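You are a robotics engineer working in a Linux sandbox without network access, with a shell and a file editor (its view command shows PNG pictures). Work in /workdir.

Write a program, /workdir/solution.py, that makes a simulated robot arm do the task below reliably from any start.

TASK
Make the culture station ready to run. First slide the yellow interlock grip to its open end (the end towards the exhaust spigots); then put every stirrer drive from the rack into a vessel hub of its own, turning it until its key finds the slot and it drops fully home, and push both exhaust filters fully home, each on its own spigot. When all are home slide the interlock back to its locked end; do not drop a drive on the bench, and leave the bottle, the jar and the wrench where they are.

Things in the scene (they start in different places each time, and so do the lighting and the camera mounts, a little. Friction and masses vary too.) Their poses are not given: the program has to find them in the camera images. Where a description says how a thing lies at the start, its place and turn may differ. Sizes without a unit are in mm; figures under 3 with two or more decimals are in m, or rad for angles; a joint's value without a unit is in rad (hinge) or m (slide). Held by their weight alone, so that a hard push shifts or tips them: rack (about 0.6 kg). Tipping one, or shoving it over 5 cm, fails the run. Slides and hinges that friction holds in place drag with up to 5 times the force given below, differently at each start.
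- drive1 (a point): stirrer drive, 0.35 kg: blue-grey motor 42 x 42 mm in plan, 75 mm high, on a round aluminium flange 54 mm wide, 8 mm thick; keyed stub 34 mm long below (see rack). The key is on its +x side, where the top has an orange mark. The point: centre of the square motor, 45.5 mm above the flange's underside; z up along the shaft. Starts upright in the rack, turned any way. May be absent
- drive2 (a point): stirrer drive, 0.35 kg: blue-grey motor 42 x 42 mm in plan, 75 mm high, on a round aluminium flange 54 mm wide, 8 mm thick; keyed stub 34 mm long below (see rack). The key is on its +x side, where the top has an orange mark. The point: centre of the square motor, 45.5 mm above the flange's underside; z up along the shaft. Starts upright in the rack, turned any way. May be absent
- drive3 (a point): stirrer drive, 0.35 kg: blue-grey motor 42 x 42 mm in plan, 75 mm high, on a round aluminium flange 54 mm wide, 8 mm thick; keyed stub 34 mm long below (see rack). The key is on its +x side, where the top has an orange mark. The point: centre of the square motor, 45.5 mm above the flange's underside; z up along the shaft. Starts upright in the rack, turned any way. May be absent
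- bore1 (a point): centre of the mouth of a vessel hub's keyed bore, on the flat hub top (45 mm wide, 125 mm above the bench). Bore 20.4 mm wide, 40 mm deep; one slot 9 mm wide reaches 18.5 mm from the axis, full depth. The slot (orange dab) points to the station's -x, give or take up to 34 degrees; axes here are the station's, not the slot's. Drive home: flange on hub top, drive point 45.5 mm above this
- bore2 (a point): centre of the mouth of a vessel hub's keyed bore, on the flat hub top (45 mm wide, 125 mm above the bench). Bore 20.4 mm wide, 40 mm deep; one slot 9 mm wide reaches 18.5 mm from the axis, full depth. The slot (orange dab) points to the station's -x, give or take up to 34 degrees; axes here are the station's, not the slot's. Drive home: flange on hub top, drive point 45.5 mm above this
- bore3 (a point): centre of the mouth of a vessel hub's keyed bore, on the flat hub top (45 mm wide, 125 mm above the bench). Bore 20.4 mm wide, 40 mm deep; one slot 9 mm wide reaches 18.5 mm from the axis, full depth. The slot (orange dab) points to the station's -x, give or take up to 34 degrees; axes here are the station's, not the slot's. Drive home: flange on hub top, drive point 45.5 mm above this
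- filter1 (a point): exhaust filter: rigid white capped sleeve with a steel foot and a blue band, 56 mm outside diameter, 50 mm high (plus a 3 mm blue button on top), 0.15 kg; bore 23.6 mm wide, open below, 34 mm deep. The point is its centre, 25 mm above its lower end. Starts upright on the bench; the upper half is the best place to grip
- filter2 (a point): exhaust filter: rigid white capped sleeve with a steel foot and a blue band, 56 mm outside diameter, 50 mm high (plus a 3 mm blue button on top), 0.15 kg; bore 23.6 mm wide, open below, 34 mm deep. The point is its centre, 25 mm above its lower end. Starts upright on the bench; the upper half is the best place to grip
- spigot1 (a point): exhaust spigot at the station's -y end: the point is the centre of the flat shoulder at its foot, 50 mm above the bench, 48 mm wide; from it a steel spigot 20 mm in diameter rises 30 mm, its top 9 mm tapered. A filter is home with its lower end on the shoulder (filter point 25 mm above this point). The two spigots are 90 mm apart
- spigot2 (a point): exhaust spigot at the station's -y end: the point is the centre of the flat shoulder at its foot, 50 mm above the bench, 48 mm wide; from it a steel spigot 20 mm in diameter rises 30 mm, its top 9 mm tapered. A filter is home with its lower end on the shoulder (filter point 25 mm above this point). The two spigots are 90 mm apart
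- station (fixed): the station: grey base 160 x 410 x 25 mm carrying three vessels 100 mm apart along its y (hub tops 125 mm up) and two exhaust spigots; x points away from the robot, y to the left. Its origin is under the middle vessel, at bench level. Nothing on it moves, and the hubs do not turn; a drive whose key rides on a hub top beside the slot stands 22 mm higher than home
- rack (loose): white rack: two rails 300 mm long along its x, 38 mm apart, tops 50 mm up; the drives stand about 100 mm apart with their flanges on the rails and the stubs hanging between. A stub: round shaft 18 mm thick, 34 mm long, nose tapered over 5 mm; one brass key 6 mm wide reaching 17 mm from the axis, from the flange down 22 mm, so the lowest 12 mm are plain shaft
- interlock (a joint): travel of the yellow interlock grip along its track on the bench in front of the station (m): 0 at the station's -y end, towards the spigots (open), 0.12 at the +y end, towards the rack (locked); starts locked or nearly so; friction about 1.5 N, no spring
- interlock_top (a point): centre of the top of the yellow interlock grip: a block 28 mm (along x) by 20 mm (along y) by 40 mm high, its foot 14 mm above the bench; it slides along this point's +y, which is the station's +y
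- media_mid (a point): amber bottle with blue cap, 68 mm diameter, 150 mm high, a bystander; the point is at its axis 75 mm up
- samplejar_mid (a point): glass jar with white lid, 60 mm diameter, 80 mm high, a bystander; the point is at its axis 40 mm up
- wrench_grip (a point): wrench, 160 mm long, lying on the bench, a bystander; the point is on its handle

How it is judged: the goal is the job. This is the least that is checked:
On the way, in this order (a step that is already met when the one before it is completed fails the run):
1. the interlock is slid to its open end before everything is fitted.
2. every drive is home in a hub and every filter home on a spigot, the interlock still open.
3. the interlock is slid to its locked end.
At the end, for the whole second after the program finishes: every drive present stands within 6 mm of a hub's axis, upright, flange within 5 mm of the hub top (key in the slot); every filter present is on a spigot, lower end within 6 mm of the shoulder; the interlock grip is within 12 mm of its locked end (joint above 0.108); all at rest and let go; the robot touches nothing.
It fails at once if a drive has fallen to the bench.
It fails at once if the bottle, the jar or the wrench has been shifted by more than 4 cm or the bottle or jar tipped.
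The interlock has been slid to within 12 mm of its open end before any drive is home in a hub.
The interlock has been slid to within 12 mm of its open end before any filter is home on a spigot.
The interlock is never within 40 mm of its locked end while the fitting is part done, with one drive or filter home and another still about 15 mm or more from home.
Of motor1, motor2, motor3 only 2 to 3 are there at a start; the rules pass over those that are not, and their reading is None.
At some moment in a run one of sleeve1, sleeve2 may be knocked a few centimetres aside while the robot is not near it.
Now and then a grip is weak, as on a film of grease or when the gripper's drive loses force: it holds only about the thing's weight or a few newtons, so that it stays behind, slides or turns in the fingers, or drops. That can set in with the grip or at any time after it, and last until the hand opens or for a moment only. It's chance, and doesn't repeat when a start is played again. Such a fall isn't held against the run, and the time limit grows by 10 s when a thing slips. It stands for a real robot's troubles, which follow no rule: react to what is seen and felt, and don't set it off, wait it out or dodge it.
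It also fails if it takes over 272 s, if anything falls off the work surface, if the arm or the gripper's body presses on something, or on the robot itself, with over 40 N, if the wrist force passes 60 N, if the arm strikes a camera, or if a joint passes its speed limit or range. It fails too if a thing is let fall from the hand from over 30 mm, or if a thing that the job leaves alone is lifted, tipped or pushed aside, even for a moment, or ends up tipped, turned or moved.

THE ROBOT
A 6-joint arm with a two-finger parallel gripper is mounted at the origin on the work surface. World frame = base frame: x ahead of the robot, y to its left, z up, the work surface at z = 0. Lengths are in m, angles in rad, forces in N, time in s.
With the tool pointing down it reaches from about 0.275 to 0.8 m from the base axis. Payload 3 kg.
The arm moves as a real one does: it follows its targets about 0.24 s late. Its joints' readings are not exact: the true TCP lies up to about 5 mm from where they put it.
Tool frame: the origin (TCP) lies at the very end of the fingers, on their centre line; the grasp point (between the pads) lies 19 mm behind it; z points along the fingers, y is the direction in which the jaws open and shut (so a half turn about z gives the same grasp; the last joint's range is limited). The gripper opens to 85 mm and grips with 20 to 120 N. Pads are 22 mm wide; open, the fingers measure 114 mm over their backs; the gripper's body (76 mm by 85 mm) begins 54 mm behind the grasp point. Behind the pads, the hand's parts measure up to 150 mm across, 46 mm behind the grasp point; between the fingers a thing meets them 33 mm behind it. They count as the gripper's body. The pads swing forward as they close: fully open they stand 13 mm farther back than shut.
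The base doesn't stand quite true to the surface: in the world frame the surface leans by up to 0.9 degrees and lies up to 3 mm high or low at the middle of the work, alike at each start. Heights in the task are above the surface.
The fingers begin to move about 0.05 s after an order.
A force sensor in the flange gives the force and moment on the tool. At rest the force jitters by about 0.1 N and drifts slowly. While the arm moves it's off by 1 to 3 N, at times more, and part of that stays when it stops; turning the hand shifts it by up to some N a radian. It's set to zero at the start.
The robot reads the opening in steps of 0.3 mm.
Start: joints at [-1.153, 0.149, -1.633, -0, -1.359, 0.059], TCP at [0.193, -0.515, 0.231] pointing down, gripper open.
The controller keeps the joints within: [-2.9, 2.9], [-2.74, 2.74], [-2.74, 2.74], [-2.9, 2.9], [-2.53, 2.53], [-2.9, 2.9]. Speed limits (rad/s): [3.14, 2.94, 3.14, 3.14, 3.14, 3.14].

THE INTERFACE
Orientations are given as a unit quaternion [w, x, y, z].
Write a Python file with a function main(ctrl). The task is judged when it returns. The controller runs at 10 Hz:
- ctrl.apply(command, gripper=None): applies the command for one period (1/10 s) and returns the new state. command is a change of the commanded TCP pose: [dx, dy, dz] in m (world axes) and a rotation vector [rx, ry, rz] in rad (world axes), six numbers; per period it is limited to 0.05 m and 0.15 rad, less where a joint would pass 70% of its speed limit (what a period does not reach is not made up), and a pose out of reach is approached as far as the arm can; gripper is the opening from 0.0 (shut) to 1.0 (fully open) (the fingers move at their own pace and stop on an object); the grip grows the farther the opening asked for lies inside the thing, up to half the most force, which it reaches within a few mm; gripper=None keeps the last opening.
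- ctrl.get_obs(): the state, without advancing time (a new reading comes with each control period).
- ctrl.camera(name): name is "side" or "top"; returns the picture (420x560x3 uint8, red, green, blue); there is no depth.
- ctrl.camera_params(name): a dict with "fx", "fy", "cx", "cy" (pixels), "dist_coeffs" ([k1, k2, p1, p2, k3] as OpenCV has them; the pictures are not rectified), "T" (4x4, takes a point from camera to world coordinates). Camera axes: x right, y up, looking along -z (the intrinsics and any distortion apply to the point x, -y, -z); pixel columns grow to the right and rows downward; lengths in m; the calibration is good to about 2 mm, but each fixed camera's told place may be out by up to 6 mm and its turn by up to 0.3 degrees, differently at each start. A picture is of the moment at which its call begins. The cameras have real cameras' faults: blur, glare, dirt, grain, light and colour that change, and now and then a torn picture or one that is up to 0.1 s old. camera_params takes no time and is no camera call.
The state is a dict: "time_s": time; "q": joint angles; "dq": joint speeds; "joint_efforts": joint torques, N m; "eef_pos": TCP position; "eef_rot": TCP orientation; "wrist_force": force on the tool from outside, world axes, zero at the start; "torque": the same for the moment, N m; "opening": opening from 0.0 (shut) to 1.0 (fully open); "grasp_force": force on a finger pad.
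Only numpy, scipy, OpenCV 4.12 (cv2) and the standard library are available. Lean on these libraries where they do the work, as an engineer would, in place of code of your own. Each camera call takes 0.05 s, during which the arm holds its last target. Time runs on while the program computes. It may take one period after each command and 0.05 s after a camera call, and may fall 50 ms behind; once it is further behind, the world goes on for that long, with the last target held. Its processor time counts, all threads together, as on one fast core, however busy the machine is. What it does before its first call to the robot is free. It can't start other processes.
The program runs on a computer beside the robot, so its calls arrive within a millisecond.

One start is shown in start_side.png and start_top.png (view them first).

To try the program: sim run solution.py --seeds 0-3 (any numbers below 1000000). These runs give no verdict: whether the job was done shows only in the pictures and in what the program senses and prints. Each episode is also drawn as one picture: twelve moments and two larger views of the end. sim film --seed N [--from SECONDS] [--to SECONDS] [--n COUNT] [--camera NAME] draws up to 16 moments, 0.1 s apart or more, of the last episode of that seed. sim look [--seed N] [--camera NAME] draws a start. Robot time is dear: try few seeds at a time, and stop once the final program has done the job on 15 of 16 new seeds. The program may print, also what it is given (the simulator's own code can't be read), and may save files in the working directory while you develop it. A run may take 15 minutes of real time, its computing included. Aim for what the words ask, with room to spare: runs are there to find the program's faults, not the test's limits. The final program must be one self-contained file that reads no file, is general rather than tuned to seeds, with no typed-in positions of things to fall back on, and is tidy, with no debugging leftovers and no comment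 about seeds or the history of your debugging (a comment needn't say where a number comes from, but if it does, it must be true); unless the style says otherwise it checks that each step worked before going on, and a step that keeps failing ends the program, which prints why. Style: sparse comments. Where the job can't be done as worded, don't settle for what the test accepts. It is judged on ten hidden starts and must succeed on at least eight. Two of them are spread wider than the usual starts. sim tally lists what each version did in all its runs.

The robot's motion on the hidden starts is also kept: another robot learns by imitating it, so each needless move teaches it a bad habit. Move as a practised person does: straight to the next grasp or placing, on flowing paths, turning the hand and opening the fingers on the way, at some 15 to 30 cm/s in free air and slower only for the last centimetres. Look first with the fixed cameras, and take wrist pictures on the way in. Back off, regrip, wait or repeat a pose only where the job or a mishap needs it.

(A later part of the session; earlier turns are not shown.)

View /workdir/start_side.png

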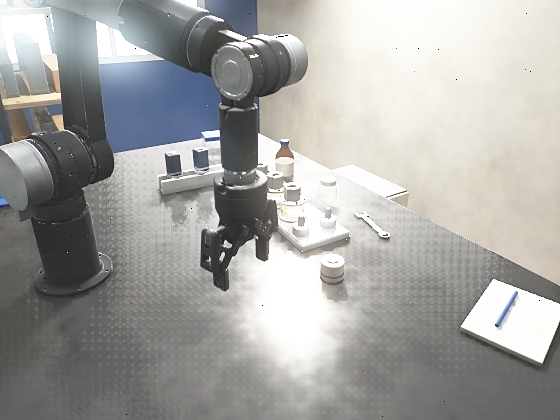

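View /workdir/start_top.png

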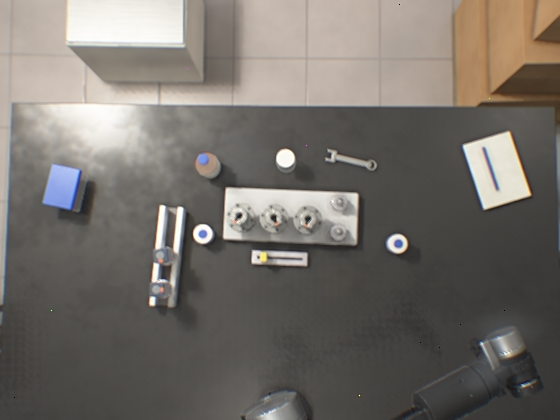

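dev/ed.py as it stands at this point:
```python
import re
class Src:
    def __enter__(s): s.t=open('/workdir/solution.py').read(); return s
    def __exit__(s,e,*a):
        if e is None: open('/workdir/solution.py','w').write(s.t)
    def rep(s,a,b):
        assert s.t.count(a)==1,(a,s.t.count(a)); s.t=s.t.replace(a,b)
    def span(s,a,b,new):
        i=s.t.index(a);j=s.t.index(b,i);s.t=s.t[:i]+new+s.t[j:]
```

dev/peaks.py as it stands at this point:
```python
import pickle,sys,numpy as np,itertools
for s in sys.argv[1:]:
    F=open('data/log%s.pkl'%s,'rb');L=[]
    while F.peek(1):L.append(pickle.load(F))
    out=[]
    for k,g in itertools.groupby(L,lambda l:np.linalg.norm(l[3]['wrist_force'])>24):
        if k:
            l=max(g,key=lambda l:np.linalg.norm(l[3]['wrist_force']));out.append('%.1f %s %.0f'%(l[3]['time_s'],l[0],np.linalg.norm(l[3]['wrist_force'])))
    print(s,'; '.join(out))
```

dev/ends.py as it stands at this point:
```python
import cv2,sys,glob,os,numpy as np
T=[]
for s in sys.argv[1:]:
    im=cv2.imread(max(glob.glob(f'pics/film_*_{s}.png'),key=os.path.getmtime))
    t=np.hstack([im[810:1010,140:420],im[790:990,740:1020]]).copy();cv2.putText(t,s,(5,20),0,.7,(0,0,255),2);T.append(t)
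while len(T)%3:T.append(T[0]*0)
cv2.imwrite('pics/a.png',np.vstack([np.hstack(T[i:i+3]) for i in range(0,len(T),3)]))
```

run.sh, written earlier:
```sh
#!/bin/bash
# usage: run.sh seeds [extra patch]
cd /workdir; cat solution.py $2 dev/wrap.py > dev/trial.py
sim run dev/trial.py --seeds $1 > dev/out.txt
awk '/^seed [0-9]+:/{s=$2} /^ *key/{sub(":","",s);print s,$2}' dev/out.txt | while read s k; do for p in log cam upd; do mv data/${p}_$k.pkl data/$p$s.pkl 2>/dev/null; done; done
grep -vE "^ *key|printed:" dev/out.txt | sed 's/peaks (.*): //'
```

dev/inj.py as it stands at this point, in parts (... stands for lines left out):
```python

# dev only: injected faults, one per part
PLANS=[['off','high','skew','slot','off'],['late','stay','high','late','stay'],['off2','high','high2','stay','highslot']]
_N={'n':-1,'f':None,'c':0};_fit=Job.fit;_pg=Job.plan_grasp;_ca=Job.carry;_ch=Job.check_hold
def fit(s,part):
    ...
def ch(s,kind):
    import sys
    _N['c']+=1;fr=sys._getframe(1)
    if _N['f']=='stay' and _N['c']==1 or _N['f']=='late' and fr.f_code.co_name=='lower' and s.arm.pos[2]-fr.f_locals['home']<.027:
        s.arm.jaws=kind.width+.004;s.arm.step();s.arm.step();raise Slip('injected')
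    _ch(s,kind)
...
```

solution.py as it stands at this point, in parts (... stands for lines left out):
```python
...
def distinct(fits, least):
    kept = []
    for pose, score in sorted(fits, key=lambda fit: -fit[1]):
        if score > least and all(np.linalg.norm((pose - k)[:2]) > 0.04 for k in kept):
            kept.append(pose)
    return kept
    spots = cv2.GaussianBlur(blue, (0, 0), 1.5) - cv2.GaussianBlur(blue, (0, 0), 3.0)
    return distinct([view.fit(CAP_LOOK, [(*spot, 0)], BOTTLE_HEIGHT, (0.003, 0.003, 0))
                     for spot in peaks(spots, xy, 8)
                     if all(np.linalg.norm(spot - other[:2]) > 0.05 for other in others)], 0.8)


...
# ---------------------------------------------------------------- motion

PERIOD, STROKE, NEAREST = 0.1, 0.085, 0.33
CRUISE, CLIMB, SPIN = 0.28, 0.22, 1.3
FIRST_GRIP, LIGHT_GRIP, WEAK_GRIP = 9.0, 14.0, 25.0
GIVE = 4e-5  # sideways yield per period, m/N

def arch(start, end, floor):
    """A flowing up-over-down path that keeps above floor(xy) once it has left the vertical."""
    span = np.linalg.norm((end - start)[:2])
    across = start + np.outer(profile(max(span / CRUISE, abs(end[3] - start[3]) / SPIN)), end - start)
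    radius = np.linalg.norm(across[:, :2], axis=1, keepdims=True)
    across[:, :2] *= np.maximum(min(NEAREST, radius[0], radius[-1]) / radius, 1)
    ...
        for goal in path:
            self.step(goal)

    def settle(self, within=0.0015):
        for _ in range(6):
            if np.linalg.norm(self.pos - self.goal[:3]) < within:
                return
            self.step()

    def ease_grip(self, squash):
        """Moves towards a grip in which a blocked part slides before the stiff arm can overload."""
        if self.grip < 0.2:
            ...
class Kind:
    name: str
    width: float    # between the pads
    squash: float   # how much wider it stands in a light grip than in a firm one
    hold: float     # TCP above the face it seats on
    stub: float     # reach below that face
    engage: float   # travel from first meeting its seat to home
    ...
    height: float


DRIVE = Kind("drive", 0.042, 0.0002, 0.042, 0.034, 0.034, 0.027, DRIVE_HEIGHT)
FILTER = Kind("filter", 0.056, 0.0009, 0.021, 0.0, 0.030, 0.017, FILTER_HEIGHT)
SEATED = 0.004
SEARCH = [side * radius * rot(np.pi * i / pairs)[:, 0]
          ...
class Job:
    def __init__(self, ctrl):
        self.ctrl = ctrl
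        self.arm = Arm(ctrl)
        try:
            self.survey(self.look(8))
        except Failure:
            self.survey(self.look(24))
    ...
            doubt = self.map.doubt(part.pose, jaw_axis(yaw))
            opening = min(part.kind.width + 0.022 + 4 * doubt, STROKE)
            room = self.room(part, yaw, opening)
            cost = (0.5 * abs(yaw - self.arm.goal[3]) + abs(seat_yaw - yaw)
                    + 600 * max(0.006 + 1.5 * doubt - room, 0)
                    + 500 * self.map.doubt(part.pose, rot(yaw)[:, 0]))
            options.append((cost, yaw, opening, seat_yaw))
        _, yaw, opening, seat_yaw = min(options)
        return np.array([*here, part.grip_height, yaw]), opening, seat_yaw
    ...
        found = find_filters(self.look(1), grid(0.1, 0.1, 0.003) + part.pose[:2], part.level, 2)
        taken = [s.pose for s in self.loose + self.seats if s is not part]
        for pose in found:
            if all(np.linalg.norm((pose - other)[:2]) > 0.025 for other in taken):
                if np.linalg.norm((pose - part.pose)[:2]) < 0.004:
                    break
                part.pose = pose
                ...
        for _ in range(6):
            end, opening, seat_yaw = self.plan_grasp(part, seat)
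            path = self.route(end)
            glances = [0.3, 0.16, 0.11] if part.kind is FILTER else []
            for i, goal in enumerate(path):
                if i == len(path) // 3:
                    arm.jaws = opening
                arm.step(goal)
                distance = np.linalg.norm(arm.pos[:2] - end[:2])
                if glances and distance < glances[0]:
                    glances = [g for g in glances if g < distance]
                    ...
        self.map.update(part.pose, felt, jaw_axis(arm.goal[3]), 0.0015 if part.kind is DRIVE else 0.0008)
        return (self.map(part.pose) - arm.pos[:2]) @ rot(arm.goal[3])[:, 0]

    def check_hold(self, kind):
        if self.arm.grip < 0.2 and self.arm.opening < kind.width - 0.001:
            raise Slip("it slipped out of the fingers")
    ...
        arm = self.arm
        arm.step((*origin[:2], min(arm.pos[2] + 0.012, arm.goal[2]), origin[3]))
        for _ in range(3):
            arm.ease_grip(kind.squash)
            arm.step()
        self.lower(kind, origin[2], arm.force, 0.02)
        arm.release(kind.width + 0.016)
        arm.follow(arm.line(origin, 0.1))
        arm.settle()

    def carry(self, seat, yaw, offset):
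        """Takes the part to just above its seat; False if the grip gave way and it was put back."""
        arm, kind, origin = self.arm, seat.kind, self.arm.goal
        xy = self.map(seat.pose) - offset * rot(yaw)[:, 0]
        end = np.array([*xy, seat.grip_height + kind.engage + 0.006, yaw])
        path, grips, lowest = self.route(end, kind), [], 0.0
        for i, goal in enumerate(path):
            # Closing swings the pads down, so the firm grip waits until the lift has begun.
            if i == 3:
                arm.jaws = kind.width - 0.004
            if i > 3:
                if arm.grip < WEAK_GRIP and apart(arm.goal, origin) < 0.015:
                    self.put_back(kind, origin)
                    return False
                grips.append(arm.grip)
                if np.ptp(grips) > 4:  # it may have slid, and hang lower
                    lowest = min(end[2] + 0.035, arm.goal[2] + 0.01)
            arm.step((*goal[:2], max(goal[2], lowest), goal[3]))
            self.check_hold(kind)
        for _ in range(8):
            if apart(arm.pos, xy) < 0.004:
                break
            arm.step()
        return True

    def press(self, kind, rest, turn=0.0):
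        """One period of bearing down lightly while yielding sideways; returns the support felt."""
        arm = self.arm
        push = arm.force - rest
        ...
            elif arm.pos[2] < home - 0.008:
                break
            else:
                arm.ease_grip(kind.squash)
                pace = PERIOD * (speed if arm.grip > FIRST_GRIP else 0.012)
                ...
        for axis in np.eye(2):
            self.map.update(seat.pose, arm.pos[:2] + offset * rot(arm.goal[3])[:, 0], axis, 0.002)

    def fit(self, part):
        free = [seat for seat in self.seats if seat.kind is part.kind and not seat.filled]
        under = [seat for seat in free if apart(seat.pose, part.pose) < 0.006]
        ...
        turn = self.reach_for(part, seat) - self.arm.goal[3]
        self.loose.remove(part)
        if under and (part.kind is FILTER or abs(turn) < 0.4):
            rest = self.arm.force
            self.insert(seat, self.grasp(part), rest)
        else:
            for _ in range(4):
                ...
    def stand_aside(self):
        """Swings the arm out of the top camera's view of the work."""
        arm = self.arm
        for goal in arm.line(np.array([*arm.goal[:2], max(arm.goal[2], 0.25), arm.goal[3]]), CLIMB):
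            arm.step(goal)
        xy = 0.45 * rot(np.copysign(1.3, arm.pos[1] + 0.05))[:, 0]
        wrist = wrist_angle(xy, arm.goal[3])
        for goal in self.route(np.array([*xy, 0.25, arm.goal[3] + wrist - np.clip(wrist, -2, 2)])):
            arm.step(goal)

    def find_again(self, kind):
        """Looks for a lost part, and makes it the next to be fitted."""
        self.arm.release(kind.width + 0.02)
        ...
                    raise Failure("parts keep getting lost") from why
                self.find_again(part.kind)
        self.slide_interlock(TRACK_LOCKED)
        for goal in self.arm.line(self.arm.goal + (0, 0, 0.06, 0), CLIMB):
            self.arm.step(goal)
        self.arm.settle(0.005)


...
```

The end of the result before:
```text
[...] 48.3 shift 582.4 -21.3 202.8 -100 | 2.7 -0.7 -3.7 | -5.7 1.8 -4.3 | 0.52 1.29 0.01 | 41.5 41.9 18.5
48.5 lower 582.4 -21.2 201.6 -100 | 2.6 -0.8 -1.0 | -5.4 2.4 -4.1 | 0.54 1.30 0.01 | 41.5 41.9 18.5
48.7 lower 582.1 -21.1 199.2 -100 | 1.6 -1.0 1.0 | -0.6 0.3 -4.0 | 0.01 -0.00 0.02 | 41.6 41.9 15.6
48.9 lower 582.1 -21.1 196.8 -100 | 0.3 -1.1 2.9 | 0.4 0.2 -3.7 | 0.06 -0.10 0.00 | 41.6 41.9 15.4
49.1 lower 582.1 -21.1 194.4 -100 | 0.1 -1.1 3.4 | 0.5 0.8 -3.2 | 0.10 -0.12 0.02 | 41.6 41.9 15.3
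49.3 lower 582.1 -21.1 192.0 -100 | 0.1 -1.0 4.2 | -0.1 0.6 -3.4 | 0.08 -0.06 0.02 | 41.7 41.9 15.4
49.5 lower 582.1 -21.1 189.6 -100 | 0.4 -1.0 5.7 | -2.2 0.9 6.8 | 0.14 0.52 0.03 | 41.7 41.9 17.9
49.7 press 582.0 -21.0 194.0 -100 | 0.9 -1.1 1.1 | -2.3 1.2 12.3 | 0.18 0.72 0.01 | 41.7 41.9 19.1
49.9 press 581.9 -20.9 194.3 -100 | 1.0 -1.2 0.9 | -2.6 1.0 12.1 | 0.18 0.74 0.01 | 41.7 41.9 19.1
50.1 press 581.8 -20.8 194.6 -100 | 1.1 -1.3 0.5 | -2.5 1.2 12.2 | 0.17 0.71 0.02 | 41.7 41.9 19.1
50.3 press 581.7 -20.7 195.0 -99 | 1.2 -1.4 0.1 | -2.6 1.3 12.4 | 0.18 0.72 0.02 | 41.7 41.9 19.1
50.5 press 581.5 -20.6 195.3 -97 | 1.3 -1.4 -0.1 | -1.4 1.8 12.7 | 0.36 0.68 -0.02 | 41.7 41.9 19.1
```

```bash
cd /workdir; cat > dev/e.py <<'E'
from ed import Src
with Src() as s:
    s.span("    def ease_grip","    def pinch",'''    def ease_grip(self, light):
        """Moves towards a grip in which a blocked part slides before the stiff arm can overload."""
        if self.grip < 0.2:
            self.jaws -= 0.0005
        elif self.grip > WEAK_GRIP:
            self.jaws = max(self.jaws + 0.0002, self.opening + 0.0001, light)
        else:
            self.jaws += 1e-5 * (self.grip - LIGHT_GRIP)

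''')
    s.rep("    squash: float   # how much wider it stands in a light grip than in a firm one\n","    light: float    # opening for a light grip\n")
    s.rep('0.042, 0.0002,','0.042, 0.0416,');s.rep('0.056, 0.0009,','0.056, 0.0551,')
    s.t=s.t.replace("kind.squash","kind.light")
    s.span("    def carry","    def press",'''    def carry(self, seat, yaw, offset):
        """Takes the part to just above its seat; False if the grip gave way and it was put back."""
        arm, kind, origin = self.arm, seat.kind, self.arm.goal
        xy = self.map(seat.pose) - offset * rot(yaw)[:, 0]
        end = np.array([*xy, seat.grip_height + kind.engage + 0.006, yaw])
        path, grips, lowest = self.route(end, kind), [], 0.0
        # Closing swings the pads down, so the firm grip waits until the lift has begun.
        arm.follow(path[:3])
        arm.jaws = kind.width - 0.004
        for i, goal in enumerate([*path[3:], *[end] * 8], 4):
            self.free_force = arm.force
            if apart(arm.pos, end) < 0.01 and arm.pos[2] < max(end[2], lowest) + 0.04:
                arm.ease_grip(kind.light)
            elif i > 4:
                if arm.grip < WEAK_GRIP and apart(arm.goal, origin) < 0.015:
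                    self.put_back(kind, origin)
                    return False
                grips.append(arm.grip)
                if np.ptp(grips) > 4:  # it may have slid, and hang lower
                    lowest = min(end[2] + 0.035, arm.goal[2] + 0.01)
            arm.step((*goal[:2], max(goal[2], lowest), goal[3]))
            self.check_hold(kind)
            if apart(arm.pos, end) < 0.004 and (i > len(path) or self.push()[2] > 8):
                break
        return True

''')
    s.rep("    def check_hold(self, kind):",'''    def push(self):
        """The force on the held part beyond that read while it hung free."""
        return self.arm.force - self.free_force

    def check_hold(self, kind):''')
    s.rep("        self.arm = Arm(ctrl)\n","        self.arm = Arm(ctrl)\n        self.free_force = self.arm.force\n")
    s.rep("        self.lower(kind, origin[2], arm.force, 0.02)","        self.free_force = arm.force\n        self.lower(kind, origin[2], 0.02)")
    s.span("    def press","    def fit(self, part)",'''    def press(self, kind, turn=0.0):
        """One period of bearing down lightly while yielding sideways; returns the support felt."""
        push = self.push()
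        self.arm.nudge(GIVE * push[:2], np.clip(3e-5 * (push[2] - 10), -0.0003, 0.0006), turn)
        self.check_hold(kind)
        return self.push()[2]

    def lower(self, kind, home, speed):
        """Lowers the part, yielding sideways, until it is borne; returns its height above home."""
        arm = self.arm
        for _ in range(120):
            push = self.push()
            if push[2] > (4.5 if arm.pos[2] > home else 2.5):
                arm.nudge(GIVE * push[:2], max(arm.pos[2] - 0.0015 - arm.goal[2], 0))
                if arm.pos[2] < home + SEATED or all(self.press(kind) > 4 for _ in range(6)):
                    break
            elif arm.pos[2] < home - 0.008:
                break
            else:
                arm.ease_grip(kind.light)
                pace = PERIOD * (speed if 6 < arm.grip < WEAK_GRIP else CREEP)
                arm.nudge(GIVE * push[:2] * (np.linalg.norm(push[:2]) > 2),
                          -np.clip(0.6 * (arm.goal[2] - home), 0.0009, pace))
                self.check_hold(kind)
        return arm.pos[2] - home

    def shift(self, xy):
        """Lifts the part off its support and moves it sideways; False if something holds it in."""
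        arm = self.arm
        arm.nudge(z=0.003)
        for _ in range(6):
            arm.nudge(z=0.0007)
            if self.push()[2] < 3:
                break
        origin = arm.goal
        path = arm.line(np.array([*xy, *origin[2:]]), 0.02)
        for goal in [*path, path[-1]]:
            arm.step(goal)
            if np.linalg.norm(self.push()[:2]) > 5:
                arm.step(origin)
                return False
        return True

    def seek_axis(self, seat, height):
        """Tries places around the first until the part goes in, or proves to be in already."""
        centre, blocked = self.arm.goal[:2], []
        for offset in SEARCH:
            blocked.append(not self.shift(centre + offset))
            if len(blocked) % 2 == 0 and all(blocked[-2:]):
                return self.lower(seat.kind, seat.grip_height, CREEP)
            if not blocked[-1]:
                before, height = height, self.lower(seat.kind, seat.grip_height, CREEP)
                if height < before - 0.005:
                    return height
        raise Failure(f"the {seat.kind.name} does not go onto its seat")

    def seek_slot(self, seat, height):
        """Turns the drive until its key drops in, or meets the wall of the slot it is already in."""
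        arm, middle, slack = self.arm, self.arm.goal[3], self.arm.torque[2]
        for sweep in (0.2, -0.2, 0.6, -0.6):
            while (middle + sweep - arm.goal[3]) * sweep > 0:
                borne = self.press(DRIVE, np.copysign(0.02, sweep)) > 2.5
                walled = abs(arm.torque[2] - slack) > 0.3
                if walled or not borne:
                    arm.nudge(yaw=-np.copysign(0.08 if walled else 0.0, sweep))
                    before, height = height, self.lower(DRIVE, seat.grip_height, 0.02)
                    if walled or height < max(before - 0.012, SEATED):
                        return
        raise Failure("the drive's key does not find the slot")

    def insert(self, seat, offset):
        arm, kind = self.arm, seat.kind
        height = self.lower(kind, seat.grip_height, 0.03)
        if height > kind.guided:
            print(f"The {kind.name} stopped {1e3 * height:.0f} mm high: feeling for the axis.")
            height = self.seek_axis(seat, height)
            self.map.loosen(0.004)
        if height > SEATED and kind is DRIVE:
            print(f"The drive stopped {1e3 * height:.0f} mm high: feeling for the slot.")
            self.seek_slot(seat, height)
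        felt = arm.pos[:2] + offset * rot(arm.goal[3])[:, 0]
        surprise = apart(felt, self.map(seat.pose))
        for axis in np.eye(2):
            self.map.update(seat.pose, felt, axis, 0.003)
        # A large miss may be the part's shift in the fingers, so the next grasp checks it.
        self.map.loosen(max(surprise - 0.002, 0) / 2)

''')
    s.rep("            rest = self.arm.force\n            self.insert(seat, self.grasp(part), rest)","            self.free_force = self.arm.force\n            self.insert(seat, self.grasp(part))")
    s.rep("CRUISE, CLIMB, SPIN = 0.28, 0.22, 1.3","CRUISE, CLIMB, CREEP, SPIN = 0.28, 0.22, 0.012, 1.3")
    s.span("            cost = (0.5","            options.append",'''            # Little turning, room for the fingers, and a touch along the least certain direction,
            # though not so squarely along it that the doubt exceeds the stroke.
            cost = (0.5 * abs(yaw - self.arm.goal[3]) + abs(seat_yaw - yaw)
                    + 600 * max(0.006 + 1.5 * doubt - room, 0)
                    + 500 * self.map.doubt(part.pose, rot(yaw)[:, 0])
                    + 3000 * max(doubt - 0.0054, 0))
''')
    s.rep("[0.3, 0.16, 0.11]","[0.28, 0.2, 0.13]")
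    s.rep("np.linalg.norm((pose - other)[:2]) > 0.025","apart(pose, other) > 0.025")
    s.rep("np.linalg.norm((pose - part.pose)[:2])","apart(pose, part.pose)")
    s.rep("np.linalg.norm(arm.pos[:2] - end[:2])","apart(arm.pos, end)")
    s.rep("np.linalg.norm((pose - k)[:2])","apart(pose, k)")
    s.rep("np.linalg.norm(spot - other[:2])","apart(spot, other)")
    s.rep("    span = np.linalg.norm((end - start)[:2])\n    across = start + np.outer(profile(max(span / CRUISE, abs(end[3] - start[3]) / SPIN)), end - start)","    duration = max(apart(start, end) / CRUISE, abs(end[3] - start[3]) / SPIN)\n    across = start + np.outer(profile(duration), end - start)")
    s.rep("        for goal in self.arm.line(self.arm.goal + (0, 0, 0.06, 0), CLIMB):\n            self.arm.step(goal)\n","        self.arm.rise(0.06)\n")
    s.span("        for goal in arm.line(np.array([*arm.goal[:2], max(","        xy = 0.45","        arm.rise(max(0.25 - arm.goal[2], 0))\n")
    s.span("        for goal in self.route(np.array([*xy, 0.25","    def find_again","        arm.follow(self.route(np.array([*xy, 0.25, arm.goal[3] + wrist - np.clip(wrist, -2, 2)])))\n\n")
    s.rep("    def settle(","    def rise(self, height):\n        self.follow(self.line(self.goal + (0, 0, height, 0), CLIMB))\n\n    def settle(")
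E
python3 dev/e.py; sed -i "s/_N\['f'\]=='stay' and _N\['c'\]==1/_N['f']=='stay' and _N['c']==1/; s/\['off2','high','high2','stay','highslot'\]\]/[None,'high','high2','highslot','off'],['off2',None,'slot','late',None]]/" dev/inj.py
i=2; for s in 40 41; do (cat dev/inj.py; echo "PLAN=$i") > dev/inj_.py; dev/run.sh $s dev/inj_.py; i=$((i+1)); done; python3 dev/peaks.py 40 41; python3 dev/ends.py 40 41; sed -n '/^# -* motion/,$p' solution.py
```

View /workdir/pics/a.png

```text
seed 40: stopped at 33.27 s: the force at the wrist passed 60 N (33.27 s, 0.23 s of it while the program computed)
  {'wrist_N': 60.14, 'joint_speed': 0.22}
    -- filter None 7.8
    -- filter high 16.0
    -- drive high2 25.4
    innov -9.5 1.8 7.9 0.3 0.2 1.5 0.6 -0.4 0.9 map [12.5  1.5 -5.7  6.1]
seed 40 drawn, picture: /workdir/pics/film_96_40.png
1 run
seed 41: ran (97.68 s, 0.48 s of it while the program computed)
  {'wrist_N': 37.23, 'joint_speed': 0.51}
    -- filter off2 7.6
    The filter stopped 27 mm high: feeling for the axis.
    -- filter None 34.4
    -- drive slot 44.8
    The drive stopped 19 mm high: feeling for the slot.
    -- drive late 61.3
    Lost the drive: injected.
    -- drive None 73.6
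    The drive stopped 17 mm high: feeling for the slot.
    -- drive None 82.0
    The station is ready to run.
    innov 5.6 0.2 4.0 4.1 -3.2 0.0 0.2 -0.2 2.3 -0.6 0.9 -1.8 0.5 -2.7 -1.3 0.2 0.2 0.2 0.9 0.2 map [  8.  -10.1  -3.9   5.7]
seed 41 drawn, picture: /workdir/pics/film_97_41.png
1 run
40 20.7 follow 25; 24.6 lower 34; 33.2 carry 61
41 81.5 press 36
# ---------------------------------------------------------------- motion

PERIOD, STROKE, NEAREST = 0.1, 0.085, 0.33
CRUISE, CLIMB, CREEP, SPIN = 0.28, 0.22, 0.012, 1.3
FIRST_GRIP, LIGHT_GRIP, WEAK_GRIP = 9.0, 14.0, 25.0
GIVE = 4e-5  # sideways yield per period, m/N


def jaw_axis(yaw):
    return rot(yaw)[:, 1]


def wrist_angle(xy, yaw):
    """The last joint's angle, near enough, with the tool pointing down."""
    return np.arctan2(xy[1], xy[0]) + 0.06 - yaw


def profile(duration):
    """Fractions of a move, period by period, with eased ends; duration is at full speed."""
    n = max(int(np.ceil(duration / PERIOD)), 1)
    speed = np.convolve(np.ones(n), np.hanning(min(n, 3) + 4)[1:-1])
    return np.cumsum(speed) / speed.sum()


def arch(start, end, floor):
    """A flowing up-over-down path that keeps above floor(xy) once it has left the vertical."""
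    duration = max(apart(start, end) / CRUISE, abs(end[3] - start[3]) / SPIN)
    across = start + np.outer(profile(duration), end - start)
    radius = np.linalg.norm(across[:, :2], axis=1, keepdims=True)
    across[:, :2] *= np.maximum(min(NEAREST, radius[0], radius[-1]) / radius, 1)
    needed = floor(across[:, :2])
    top = max(needed.max() + 0.015, start[2], end[2])

    def leg(z, heights):
        rise = np.append(z, z + (top - z) * profile((top - z) / CLIMB))
        leads = np.searchsorted(rise, heights) - np.arange(len(heights)) - 1
        return rise, max(leads.max(), 0)

    (up, before), (down, after) = leg(start[2], needed), leg(end[2], needed[::-1])
    after += 2  # the arm settles later sideways than it does downwards
    spare = max(len(up) + len(down) - 5 - (before + len(across) + after), 0)
    path = np.vstack([[start] * (before + spare // 2 + 1), across, *[end] * (after + spare // 2)])
    up, down = (np.pad(z, (0, len(path)), mode="edge")[:len(path)] for z in (up, down))
    path[:, 2] = up + down[::-1] - top
    # The arm bows outwards as it descends.
    sinking = np.minimum(np.gradient(path[:, 2]), 0)[:, None]
    path[:, :2] += 0.17 * sinking * end[:2] / np.linalg.norm(end[:2])
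    path[-1] = end
    return path[1:]


class Arm:
    """The hand, kept square to the bench, and what it senses."""

    def __init__(self, ctrl):
        self.ctrl = ctrl
        self.sense(ctrl.get_obs())
        self.goal = np.append(self.pos, np.arctan2(*self.attitude.apply([1, 0, 0])[1::-1]))
        self.aim = self.attitude
        self.jaws = STROKE

    def sense(self, obs):
        self.pos = BENCH_TILT.T @ (obs["eef_pos"] - BENCH_ORIGIN)
        self.attitude = (Rotation.from_matrix(BENCH_TILT.T)
                         * Rotation.from_quat(np.roll(obs["eef_rot"], -1)))
        self.force = BENCH_TILT.T @ obs["wrist_force"]
        self.torque = BENCH_TILT.T @ obs["torque"]
        self.opening = obs["opening"] * STROKE
        self.grip = obs["grasp_force"]

    def step(self, goal=None):
        goal = self.goal if goal is None else np.array(goal, float)
        aim = Rotation.from_euler("xz", [np.pi, goal[3]])
        command = np.append(BENCH_TILT @ (goal - self.goal)[:3],
                            BENCH_TILT @ (aim * self.aim.inv()).as_rotvec())
        self.goal, self.aim = goal, aim
        self.sense(self.ctrl.apply(command, float(np.clip(self.jaws / STROKE, 0, 1))))

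    def nudge(self, xy=(0.0, 0.0), z=0.0, yaw=0.0):
        self.step(self.goal + (*xy, z, yaw))

    def line(self, end, speed):
        distance = np.linalg.norm((end - self.goal)[:3])
        duration = max(distance / speed, abs(end[3] - self.goal[3]) / SPIN)
        return self.goal + np.outer(profile(duration), end - self.goal)

    def follow(self, path):
        for goal in path:
            self.step(goal)

    def rise(self, height):
        self.follow(self.line(self.goal + (0, 0, height, 0), CLIMB))

    def settle(self, within=0.0015):
        for _ in range(6):
            if np.linalg.norm(self.pos - self.goal[:3]) < within:
                return
            self.step()

    def ease_grip(self, light):
        """Moves towards a grip in which a blocked part slides before the stiff arm can overload."""
        if self.grip < 0.2:
            self.jaws -= 0.0005
        elif self.grip > WEAK_GRIP:
            self.jaws = max(self.jaws + 0.0002, self.opening + 0.0001, light)
        else:
            self.jaws += 1e-5 * (self.grip - LIGHT_GRIP)

    def pinch(self, width, final, care):
        """Closes on a thing, centring on where the first touch puts it; returns that, or None.

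        The last `care` of the gap is closed in small steps, as large ones flick a loose part
        ahead of the pad unfelt.
        """
        axis, centre, shift = jaw_axis(self.goal[3]), None, 0.0
        while self.jaws > final and (final > width or self.grip < FIRST_GRIP):
            was, torque = self.opening, self.torque
            if centre is not None:
                care = abs((centre - self.pos[:2]) @ axis)
            pace = np.clip(self.jaws - width - care, 0.001, 0.004) if self.jaws > width else 0.0006
            self.jaws = max(self.jaws - pace, final)
            self.nudge(shift * axis)
            shift = 0.0
            if centre is None and self.grip > 0.05:
                twist = self.torque - torque
                side = np.sign(axis @ (-twist[1], twist[0]))
                gap = max((was + max(self.opening, width)) / 2 - width, 0)
                centre = self.pos[:2] + side * axis * gap / 2
                shift = side * gap / 2 * (gap > 0.002)
        return centre

    def release(self, opening):
        self.jaws = opening
        self.step()
        self.step()


# ---------------------------------------------------------------- the job

@dataclass(frozen=True)
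class Kind:
    name: str
    width: float    # between the pads
    light: float    # opening for a light grip
    hold: float     # TCP above the face it seats on
    stub: float     # reach below that face
    engage: float   # travel from first meeting its seat to home
    guided: float   # height above home below which it must be on its seat's axis
    height: float


DRIVE = Kind("drive", 0.042, 0.0416, 0.042, 0.034, 0.034, 0.027, DRIVE_HEIGHT)
FILTER = Kind("filter", 0.056, 0.0551, 0.021, 0.0, 0.030, 0.017, FILTER_HEIGHT)
SEATED = 0.004
SEARCH = [side * radius * rot(np.pi * i / pairs)[:, 0]
          for radius, pairs in ((0.005, 3), (0.0095, 5)) for i in range(pairs) for side in (1, -1)]


@dataclass(eq=False)
class Spot:
    """A loose part, or a seat for one, as the camera places it."""
    kind: Kind
    pose: np.ndarray
    level: float
    filled: bool = False

    @property
    def grip_height(self):
        return self.level + self.kind.hold


class Slip(Exception):
    """The part is not, or no longer, in the hand."""


class Job:
    def __init__(self, ctrl):
        self.ctrl = ctrl
        self.arm = Arm(ctrl)
        self.free_force = self.arm.force
        try:
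            self.survey(self.look(8))
        except Failure:
            self.survey(self.look(24))

    def survey(self, view):
        self.station, slots = find_station(view)
        self.rack = find_outline(view, "rack", rails, RACK_TOP)
        self.slider = find_slider(view, self.station)
        self.map = TouchMap(self.station[:2])
        self.seats = [Spot(FILTER, np.append(place(self.station, at), 0), SHOULDER) for at in SPIGOTS]
        self.seats += [Spot(DRIVE, np.append(place(self.station, at), slot), HUB_TOP)
                       for at, slot in zip(HUBS, slots)]
        filters = find_filters(view, work_area(0.003))[:2]
        drives = [find_drive(view, place(self.rack, (x, 0)), RACK_TOP) for x in (-0.1, 0.0, 0.1)]
        drives = [pose for pose in drives if pose is not None]
        if len(filters) < 2 or len(drives) < 2:
            raise Failure(f"only {len(filters)} filters and {len(drives)} drives are to be seen")
        self.loose = [Spot(FILTER, pose, 0.0) for pose in sorted(filters, key=lambda p: p[1])]
        self.loose += [Spot(DRIVE, pose, RACK_TOP) for pose in drives]
        self.bottles = find_bottle(view, filters + drives)

    def look(self, frames):
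        return View(self.ctrl.camera_params("top"), [self.ctrl.camera("top") for _ in range(frames)])

    def obstacles(self, xy, skip=None):
        """(distance from the points, height) of everything on the bench."""
        def around(pose):
            return (xy - self.map(pose)) @ rot(pose[2])

        local = around(self.station)
        yield -box(local, *BASE_HALF), BASE_TOP
        yield -box(local - (TRACK_X, self.slider), 0.014, 0.010), SLIDER_TOP
        yield -box(around(self.rack), 0.15, 0.038), RACK_TOP
        for at in HUBS:
            yield -disc(local - at, 0.044), 0.095
            yield -disc(local - at, 0.024), HUB_TOP
        for at in SPIGOTS:
            yield -disc(local - at, 0.024), SHOULDER + FILTER.engage
        for pose in self.bottles:
            yield -disc(around(pose), 0.036), BOTTLE_HEIGHT
        for spot in self.loose + [seat for seat in self.seats if seat.filled]:
            if spot is not skip:
                yield -disc(around(spot.pose), 0.029), spot.level + spot.kind.height

    def route(self, end, load=None):
        """A path for the hand, and the kind of part in it, over everything on the way."""
        start = self.arm.goal

        def floor(xy):
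            # The margins grow away from the ends, where the hand has to come close.
            away = np.minimum(*(np.linalg.norm(xy - p[:2], axis=1) for p in (start, end)))
            reach = 0.03 + np.minimum(away, 0.035)
            tops = np.max([np.where(d < reach, top, 0.0) for d, top in self.obstacles(xy)], axis=0)
            if load is None:
                return tops + 0.004 + np.minimum(away, 0.02)
            return tops + load.hold + load.stub + 0.006 + np.minimum(2 * away, 0.03)

        return arch(start, end, floor)

    def slide_interlock(self, stop):
        arm, yaw = self.arm, self.station[2]
        axis = jaw_axis(yaw) * np.sign(stop - self.slider)
        seen, seen_stop = (place(self.station, (TRACK_X, y)) for y in (self.slider, stop))
        arm.jaws = max(arm.jaws, 0.06)
        path = self.route(np.array([*self.map(seen), SLIDER_TOP - 0.022, yaw]))
        for i, goal in enumerate(path):
            if i == len(path) // 2:
                arm.jaws = SLIDER_WIDTH + 0.012 + 3.5 * self.map.doubt(seen, axis)
            arm.step(goal)
        arm.settle(0.006)
        rest = arm.force
        # The pads enclose the grip without clamping it, so that it cannot bind in its track.
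        play, flex = 0.0004, 0.0005
        felt = arm.pinch(SLIDER_WIDTH, SLIDER_WIDTH + 2 * play, 0.0)
        self.map.update(seen, arm.pos if felt is None else felt, axis, 0.002)
        short = 0.001 + 2 * self.map.doubt(seen_stop, axis)
        pushed = False
        for goal in arm.line(np.array([*(self.map(seen_stop) - short * axis), *arm.goal[2:]]), 0.15):
            arm.step(goal)
            pushed |= arm.grip > 0.1
        for _ in range(30):
            if (rest - arm.force)[:2] @ axis > 11:
                break
            arm.nudge(0.0011 * axis)
        else:
            raise Failure("the interlock did not reach its stop")
        if not pushed or (self.map(seen_stop) - arm.pos[:2]) @ axis > 0.009:
            raise Failure("the interlock stuck short of its stop")
        self.map.update(seen_stop, arm.pos[:2] - (play + flex) * axis, axis, 0.0007)
        self.slider = stop
        arm.jaws = SLIDER_WIDTH + 0.014
        arm.step((*(arm.pos[:2] - 0.001 * axis), *arm.goal[2:]))

    def room(self, part, yaw, opening):
        """The least gap between the fingers or knuckles around a part and anything else."""
        gaps = []
        for half_x, back, rise in ((0.012, 0.016, 0.005), (0.02, 0.033, 0.045)):
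            xy = grid(half_x, opening / 2 + back, 0.004).reshape(-1, 2) @ rot(yaw).T
            gaps += [gap.min() for gap, top in self.obstacles(xy + self.map(part.pose), part)
                     if top > part.grip_height + rise]
        return min(gaps, default=np.inf)

    def plan_grasp(self, part, seat):
        """The hand's pose and opening at the part, and its yaw at the seat."""
        here, there = self.map(part.pose), self.map(seat.pose)
        options = []
        if part.kind is DRIVE:
            yaws = wrap(part.pose[2]) + np.pi / 2 * np.arange(-4, 5)
            turns = wrap(seat.pose[2] - part.pose[2]) + 2 * np.pi * np.arange(-1, 2)
            pairs = [(yaw, yaw + turn) for yaw in yaws for turn in turns]
        else:
            # At the spigots the fingers stay clear of the other filter.
            pairs = self.station[2] + np.array([(a, np.clip(a, -0.8, 0.8))
                                                for a in np.radians(np.arange(-90, 91, 15))])
        for yaw, seat_yaw in pairs:
            if abs(wrist_angle(here, yaw)) > 2.7 or abs(wrist_angle(there, seat_yaw)) > 2.2:
                continue
            doubt = self.map.doubt(part.pose, jaw_axis(yaw))
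            opening = min(part.kind.width + 0.022 + 4 * doubt, STROKE)
            room = self.room(part, yaw, opening)
            # Little turning, room for the fingers, and a touch along the least certain direction,
            # though not so squarely along it that the doubt exceeds the stroke.
            cost = (0.5 * abs(yaw - self.arm.goal[3]) + abs(seat_yaw - yaw)
                    + 600 * max(0.006 + 1.5 * doubt - room, 0)
                    + 500 * self.map.doubt(part.pose, rot(yaw)[:, 0])
                    + 3000 * max(doubt - 0.0054, 0))
            options.append((cost, yaw, opening, seat_yaw))
        _, yaw, opening, seat_yaw = min(options)
        return np.array([*here, part.grip_height, yaw]), opening, seat_yaw

    def has_moved(self, part):
        """Glances at a filter and notes its new place if it has been knocked aside."""
        found = find_filters(self.look(1), grid(0.1, 0.1, 0.003) + part.pose[:2], part.level, 2)
        taken = [s.pose for s in self.loose + self.seats if s is not part]
        for pose in found:
            if all(apart(pose, other) > 0.025 for other in taken):
                if apart(pose, part.pose) < 0.004:
                    break
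                part.pose = pose
                return True
        return False

    def reach_for(self, part, seat):
        arm = self.arm
        for _ in range(6):
            end, opening, seat_yaw = self.plan_grasp(part, seat)
            path = self.route(end)
            glances = [0.28, 0.2, 0.13] if part.kind is FILTER else []
            for i, goal in enumerate(path):
                if i == len(path) // 3:
                    arm.jaws = opening
                arm.step(goal)
                distance = apart(arm.pos, end)
                if glances and distance < glances[0]:
                    glances = [g for g in glances if g < distance]
                    if self.has_moved(part):
                        break
            else:
                arm.settle(0.006)
                return seat_yaw
        raise Failure("the filter does not keep still")

    def grasp(self, part):
        """Grips lightly, square to the part; returns how far its axis lies along the tool's x."""
        arm, width, slack = self.arm, part.kind.width, self.arm.torque[2]
        start = arm.goal
        care = 0.002 + 4 * self.map.doubt(part.pose, jaw_axis(start[3]))
        felt = arm.pinch(width, width - 0.002, care)
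        if part.kind is DRIVE and arm.opening > width + 0.002:
            # The pads' edges have caught a skewed motor: the extra gap tells the angle.
            skew = np.copysign(min((arm.opening - width) / 0.02, 0.45), arm.torque[2] - slack)
            for turn in (skew, -skew):
                arm.release(width + 0.026)
                arm.follow(arm.line(start + (0, 0, 0, turn), 0.05))
                felt = arm.pinch(width, width - 0.002, care)
                if arm.opening < width + 0.003:
                    break
        if felt is None or arm.grip < 1 or abs(arm.opening - width) > 0.003:
            raise Slip("the fingers did not close square on it")
        self.map.update(part.pose, felt, jaw_axis(arm.goal[3]), 0.0015 if part.kind is DRIVE else 0.0008)
        return (self.map(part.pose) - arm.pos[:2]) @ rot(arm.goal[3])[:, 0]

    def push(self):
        """The force on the held part beyond that read while it hung free."""
        return self.arm.force - self.free_force

    def check_hold(self, kind):
        if self.arm.grip < 0.2 and self.arm.opening < kind.width - 0.001:
            raise Slip("it slipped out of the fingers")

    def put_back(self, kind, origin):
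        """Sets a weakly held part down where it stood, and lets go."""
        arm = self.arm
        arm.step((*origin[:2], min(arm.pos[2] + 0.012, arm.goal[2]), origin[3]))
        for _ in range(3):
            arm.ease_grip(kind.light)
            arm.step()
        self.free_force = arm.force
        self.lower(kind, origin[2], 0.02)
        arm.release(kind.width + 0.016)
        arm.follow(arm.line(origin, 0.1))
        arm.settle()

    def carry(self, seat, yaw, offset):
        """Takes the part to just above its seat; False if the grip gave way and it was put back."""
        arm, kind, origin = self.arm, seat.kind, self.arm.goal
        xy = self.map(seat.pose) - offset * rot(yaw)[:, 0]
        end = np.array([*xy, seat.grip_height + kind.engage + 0.006, yaw])
        path, grips, lowest = self.route(end, kind), [], 0.0
        # Closing swings the pads down, so the firm grip waits until the lift has begun.
        arm.follow(path[:3])
        arm.jaws = kind.width - 0.004
        for i, goal in enumerate([*path[3:], *[end] * 8], 4):
            self.free_force = arm.force
            if apart(arm.pos, end) < 0.01 and arm.pos[2] < max(end[2], lowest) + 0.04:
                arm.ease_grip(kind.light)
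            elif i > 4:
                if arm.grip < WEAK_GRIP and apart(arm.goal, origin) < 0.015:
                    self.put_back(kind, origin)
                    return False
                grips.append(arm.grip)
                if np.ptp(grips) > 4:  # it may have slid, and hang lower
                    lowest = min(end[2] + 0.035, arm.goal[2] + 0.01)
            arm.step((*goal[:2], max(goal[2], lowest), goal[3]))
            self.check_hold(kind)
            if apart(arm.pos, end) < 0.004 and (i > len(path) or self.push()[2] > 8):
                break
        return True

    def press(self, kind, turn=0.0):
        """One period of bearing down lightly while yielding sideways; returns the support felt."""
        push = self.push()
        self.arm.nudge(GIVE * push[:2], np.clip(3e-5 * (push[2] - 10), -0.0003, 0.0006), turn)
        self.check_hold(kind)
        return self.push()[2]

    def lower(self, kind, home, speed):
        """Lowers the part, yielding sideways, until it is borne; returns its height above home."""
        arm = self.arm
        for _ in range(120):
            push = self.push()
            if push[2] > (4.5 if arm.pos[2] > home else 2.5):
                arm.nudge(GIVE * push[:2], max(arm.pos[2] - 0.0015 - arm.goal[2], 0))
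                if arm.pos[2] < home + SEATED or all(self.press(kind) > 4 for _ in range(6)):
                    break
            elif arm.pos[2] < home - 0.008:
                break
            else:
                arm.ease_grip(kind.light)
                pace = PERIOD * (speed if 6 < arm.grip < WEAK_GRIP else CREEP)
                arm.nudge(GIVE * push[:2] * (np.linalg.norm(push[:2]) > 2),
                          -np.clip(0.6 * (arm.goal[2] - home), 0.0009, pace))
                self.check_hold(kind)
        return arm.pos[2] - home

    def shift(self, xy):
        """Lifts the part off its support and moves it sideways; False if something holds it in."""
        arm = self.arm
        arm.nudge(z=0.003)
        for _ in range(6):
            arm.nudge(z=0.0007)
            if self.push()[2] < 3:
                break
        origin = arm.goal
        path = arm.line(np.array([*xy, *origin[2:]]), 0.02)
        for goal in [*path, path[-1]]:
            arm.step(goal)
            if np.linalg.norm(self.push()[:2]) > 5:
                arm.step(origin)
                return False
        return True

    def seek_axis(self, seat, height):
        """Tries places around the first until the part goes in, or proves to be in already."""
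        centre, blocked = self.arm.goal[:2], []
        for offset in SEARCH:
            blocked.append(not self.shift(centre + offset))
            if len(blocked) % 2 == 0 and all(blocked[-2:]):
                return self.lower(seat.kind, seat.grip_height, CREEP)
            if not blocked[-1]:
                before, height = height, self.lower(seat.kind, seat.grip_height, CREEP)
                if height < before - 0.005:
                    return height
        raise Failure(f"the {seat.kind.name} does not go onto its seat")

    def seek_slot(self, seat, height):
        """Turns the drive until its key drops in, or meets the wall of the slot it is already in."""
        arm, middle, slack = self.arm, self.arm.goal[3], self.arm.torque[2]
        for sweep in (0.2, -0.2, 0.6, -0.6):
            while (middle + sweep - arm.goal[3]) * sweep > 0:
                borne = self.press(DRIVE, np.copysign(0.02, sweep)) > 2.5
                walled = abs(arm.torque[2] - slack) > 0.3
                if walled or not borne:
                    arm.nudge(yaw=-np.copysign(0.08 if walled else 0.0, sweep))
                    before, height = height, self.lower(DRIVE, seat.grip_height, 0.02)
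                    if walled or height < max(before - 0.012, SEATED):
                        return
        raise Failure("the drive's key does not find the slot")

    def insert(self, seat, offset):
        arm, kind = self.arm, seat.kind
        height = self.lower(kind, seat.grip_height, 0.03)
        if height > kind.guided:
            print(f"The {kind.name} stopped {1e3 * height:.0f} mm high: feeling for the axis.")
            height = self.seek_axis(seat, height)
            self.map.loosen(0.004)
        if height > SEATED and kind is DRIVE:
            print(f"The drive stopped {1e3 * height:.0f} mm high: feeling for the slot.")
            self.seek_slot(seat, height)
        felt = arm.pos[:2] + offset * rot(arm.goal[3])[:, 0]
        surprise = apart(felt, self.map(seat.pose))
        for axis in np.eye(2):
            self.map.update(seat.pose, felt, axis, 0.003)
        # A large miss may be the part's shift in the fingers, so the next grasp checks it.
        self.map.loosen(max(surprise - 0.002, 0) / 2)

    def fit(self, part):
        free = [seat for seat in self.seats if seat.kind is part.kind and not seat.filled]
        under = [seat for seat in free if apart(seat.pose, part.pose) < 0.006]
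        # The farthest seat needed is filled first, so that nothing is carried over a fitted part.
        seat = under[0] if under else free[-sum(spot.kind is part.kind for spot in self.loose)]
        turn = self.reach_for(part, seat) - self.arm.goal[3]
        self.loose.remove(part)
        if under and (part.kind is FILTER or abs(turn) < 0.4):
            self.free_force = self.arm.force
            self.insert(seat, self.grasp(part))
        else:
            for _ in range(4):
                offset = self.grasp(part)
                if self.carry(seat, self.arm.goal[3] + turn, offset):
                    break
                print(f"The grip on the {part.kind.name} is weak: gripping again.")
            else:
                raise Failure("the gripper does not hold")
            self.insert(seat, offset)
        self.arm.release(part.kind.width + 0.014)
        seat.filled = True

    def stand_aside(self):
        """Swings the arm out of the top camera's view of the work."""
        arm = self.arm
        arm.rise(max(0.25 - arm.goal[2], 0))
        xy = 0.45 * rot(np.copysign(1.3, arm.pos[1] + 0.05))[:, 0]
        wrist = wrist_angle(xy, arm.goal[3])
        arm.follow(self.route(np.array([*xy, 0.25, arm.goal[3] + wrist - np.clip(wrist, -2, 2)])))

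    def find_again(self, kind):
        """Looks for a lost part, and makes it the next to be fitted."""
        self.arm.release(kind.width + 0.02)
        self.stand_aside()
        view = self.look(8)
        self.rack = find_outline(view, "rack", rails, RACK_TOP)
        free = [seat for seat in self.seats if seat.kind is kind and not seat.filled]
        if kind is DRIVE:
            places = [(seat.pose[:2], HUB_TOP, 0.016) for seat in free
                      if view.fit(HUB_LOOK[:1], [seat.pose], HUB_TOP, (0.001, 0.001, 0))[1] < 0.75]
            places += [(place(self.rack, (x, 0)), RACK_TOP, 0) for x in np.linspace(-0.13, 0.13, 14)]
            found = [(find_drive(view, xy, level + extra), level + extra) for xy, level, extra in places]
        else:
            base = grid(*BASE_HALF, 0.003) @ rot(self.station[2]).T + self.station[:2]
            found = [(pose, SHOULDER) for pose in find_filters(view, base, SHOULDER, 10)
                     if any(apart(pose, seat.pose) < 0.006 for seat in free)]
            found += [(pose, 0.0) for pose in find_filters(view, work_area(0.003))
                      if box((pose - self.station)[:2] @ rot(self.station[2]), *BASE_HALF) < 0]
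            found += [(pose, BASE_TOP) for pose in find_filters(view, base, BASE_TOP, 10)
                      if all(apart(pose, seat.pose) > 0.04 for seat in self.seats)]
        known = self.loose + [seat for seat in self.seats if seat.filled]
        for pose, level in found:
            if pose is not None and all(apart(pose, spot.pose) > 0.035 for spot in known):
                self.loose.insert(0, Spot(kind, pose, level))
                return
        raise Failure(f"the lost {kind.name} is not to be seen")

    def run(self):
        self.slide_interlock(TRACK_OPEN)
        mishaps = 0
        while self.loose:
            part = self.loose[0]
            try:
                self.fit(part)
            except Slip as why:
                print(f"Lost the {part.kind.name}: {why}.")
                mishaps += 1
                if mishaps > 4:
                    raise Failure("parts keep getting lost") from why
                self.find_again(part.kind)
        self.slide_interlock(TRACK_LOCKED)
        self.arm.rise(0.06)
        self.arm.settle(0.005)


def main(ctrl):
    try:
        Job(ctrl).run()
    except Failure as why:
        print(f"Stopped: {why}.")
    else:
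        print("The station is ready to run.")
```

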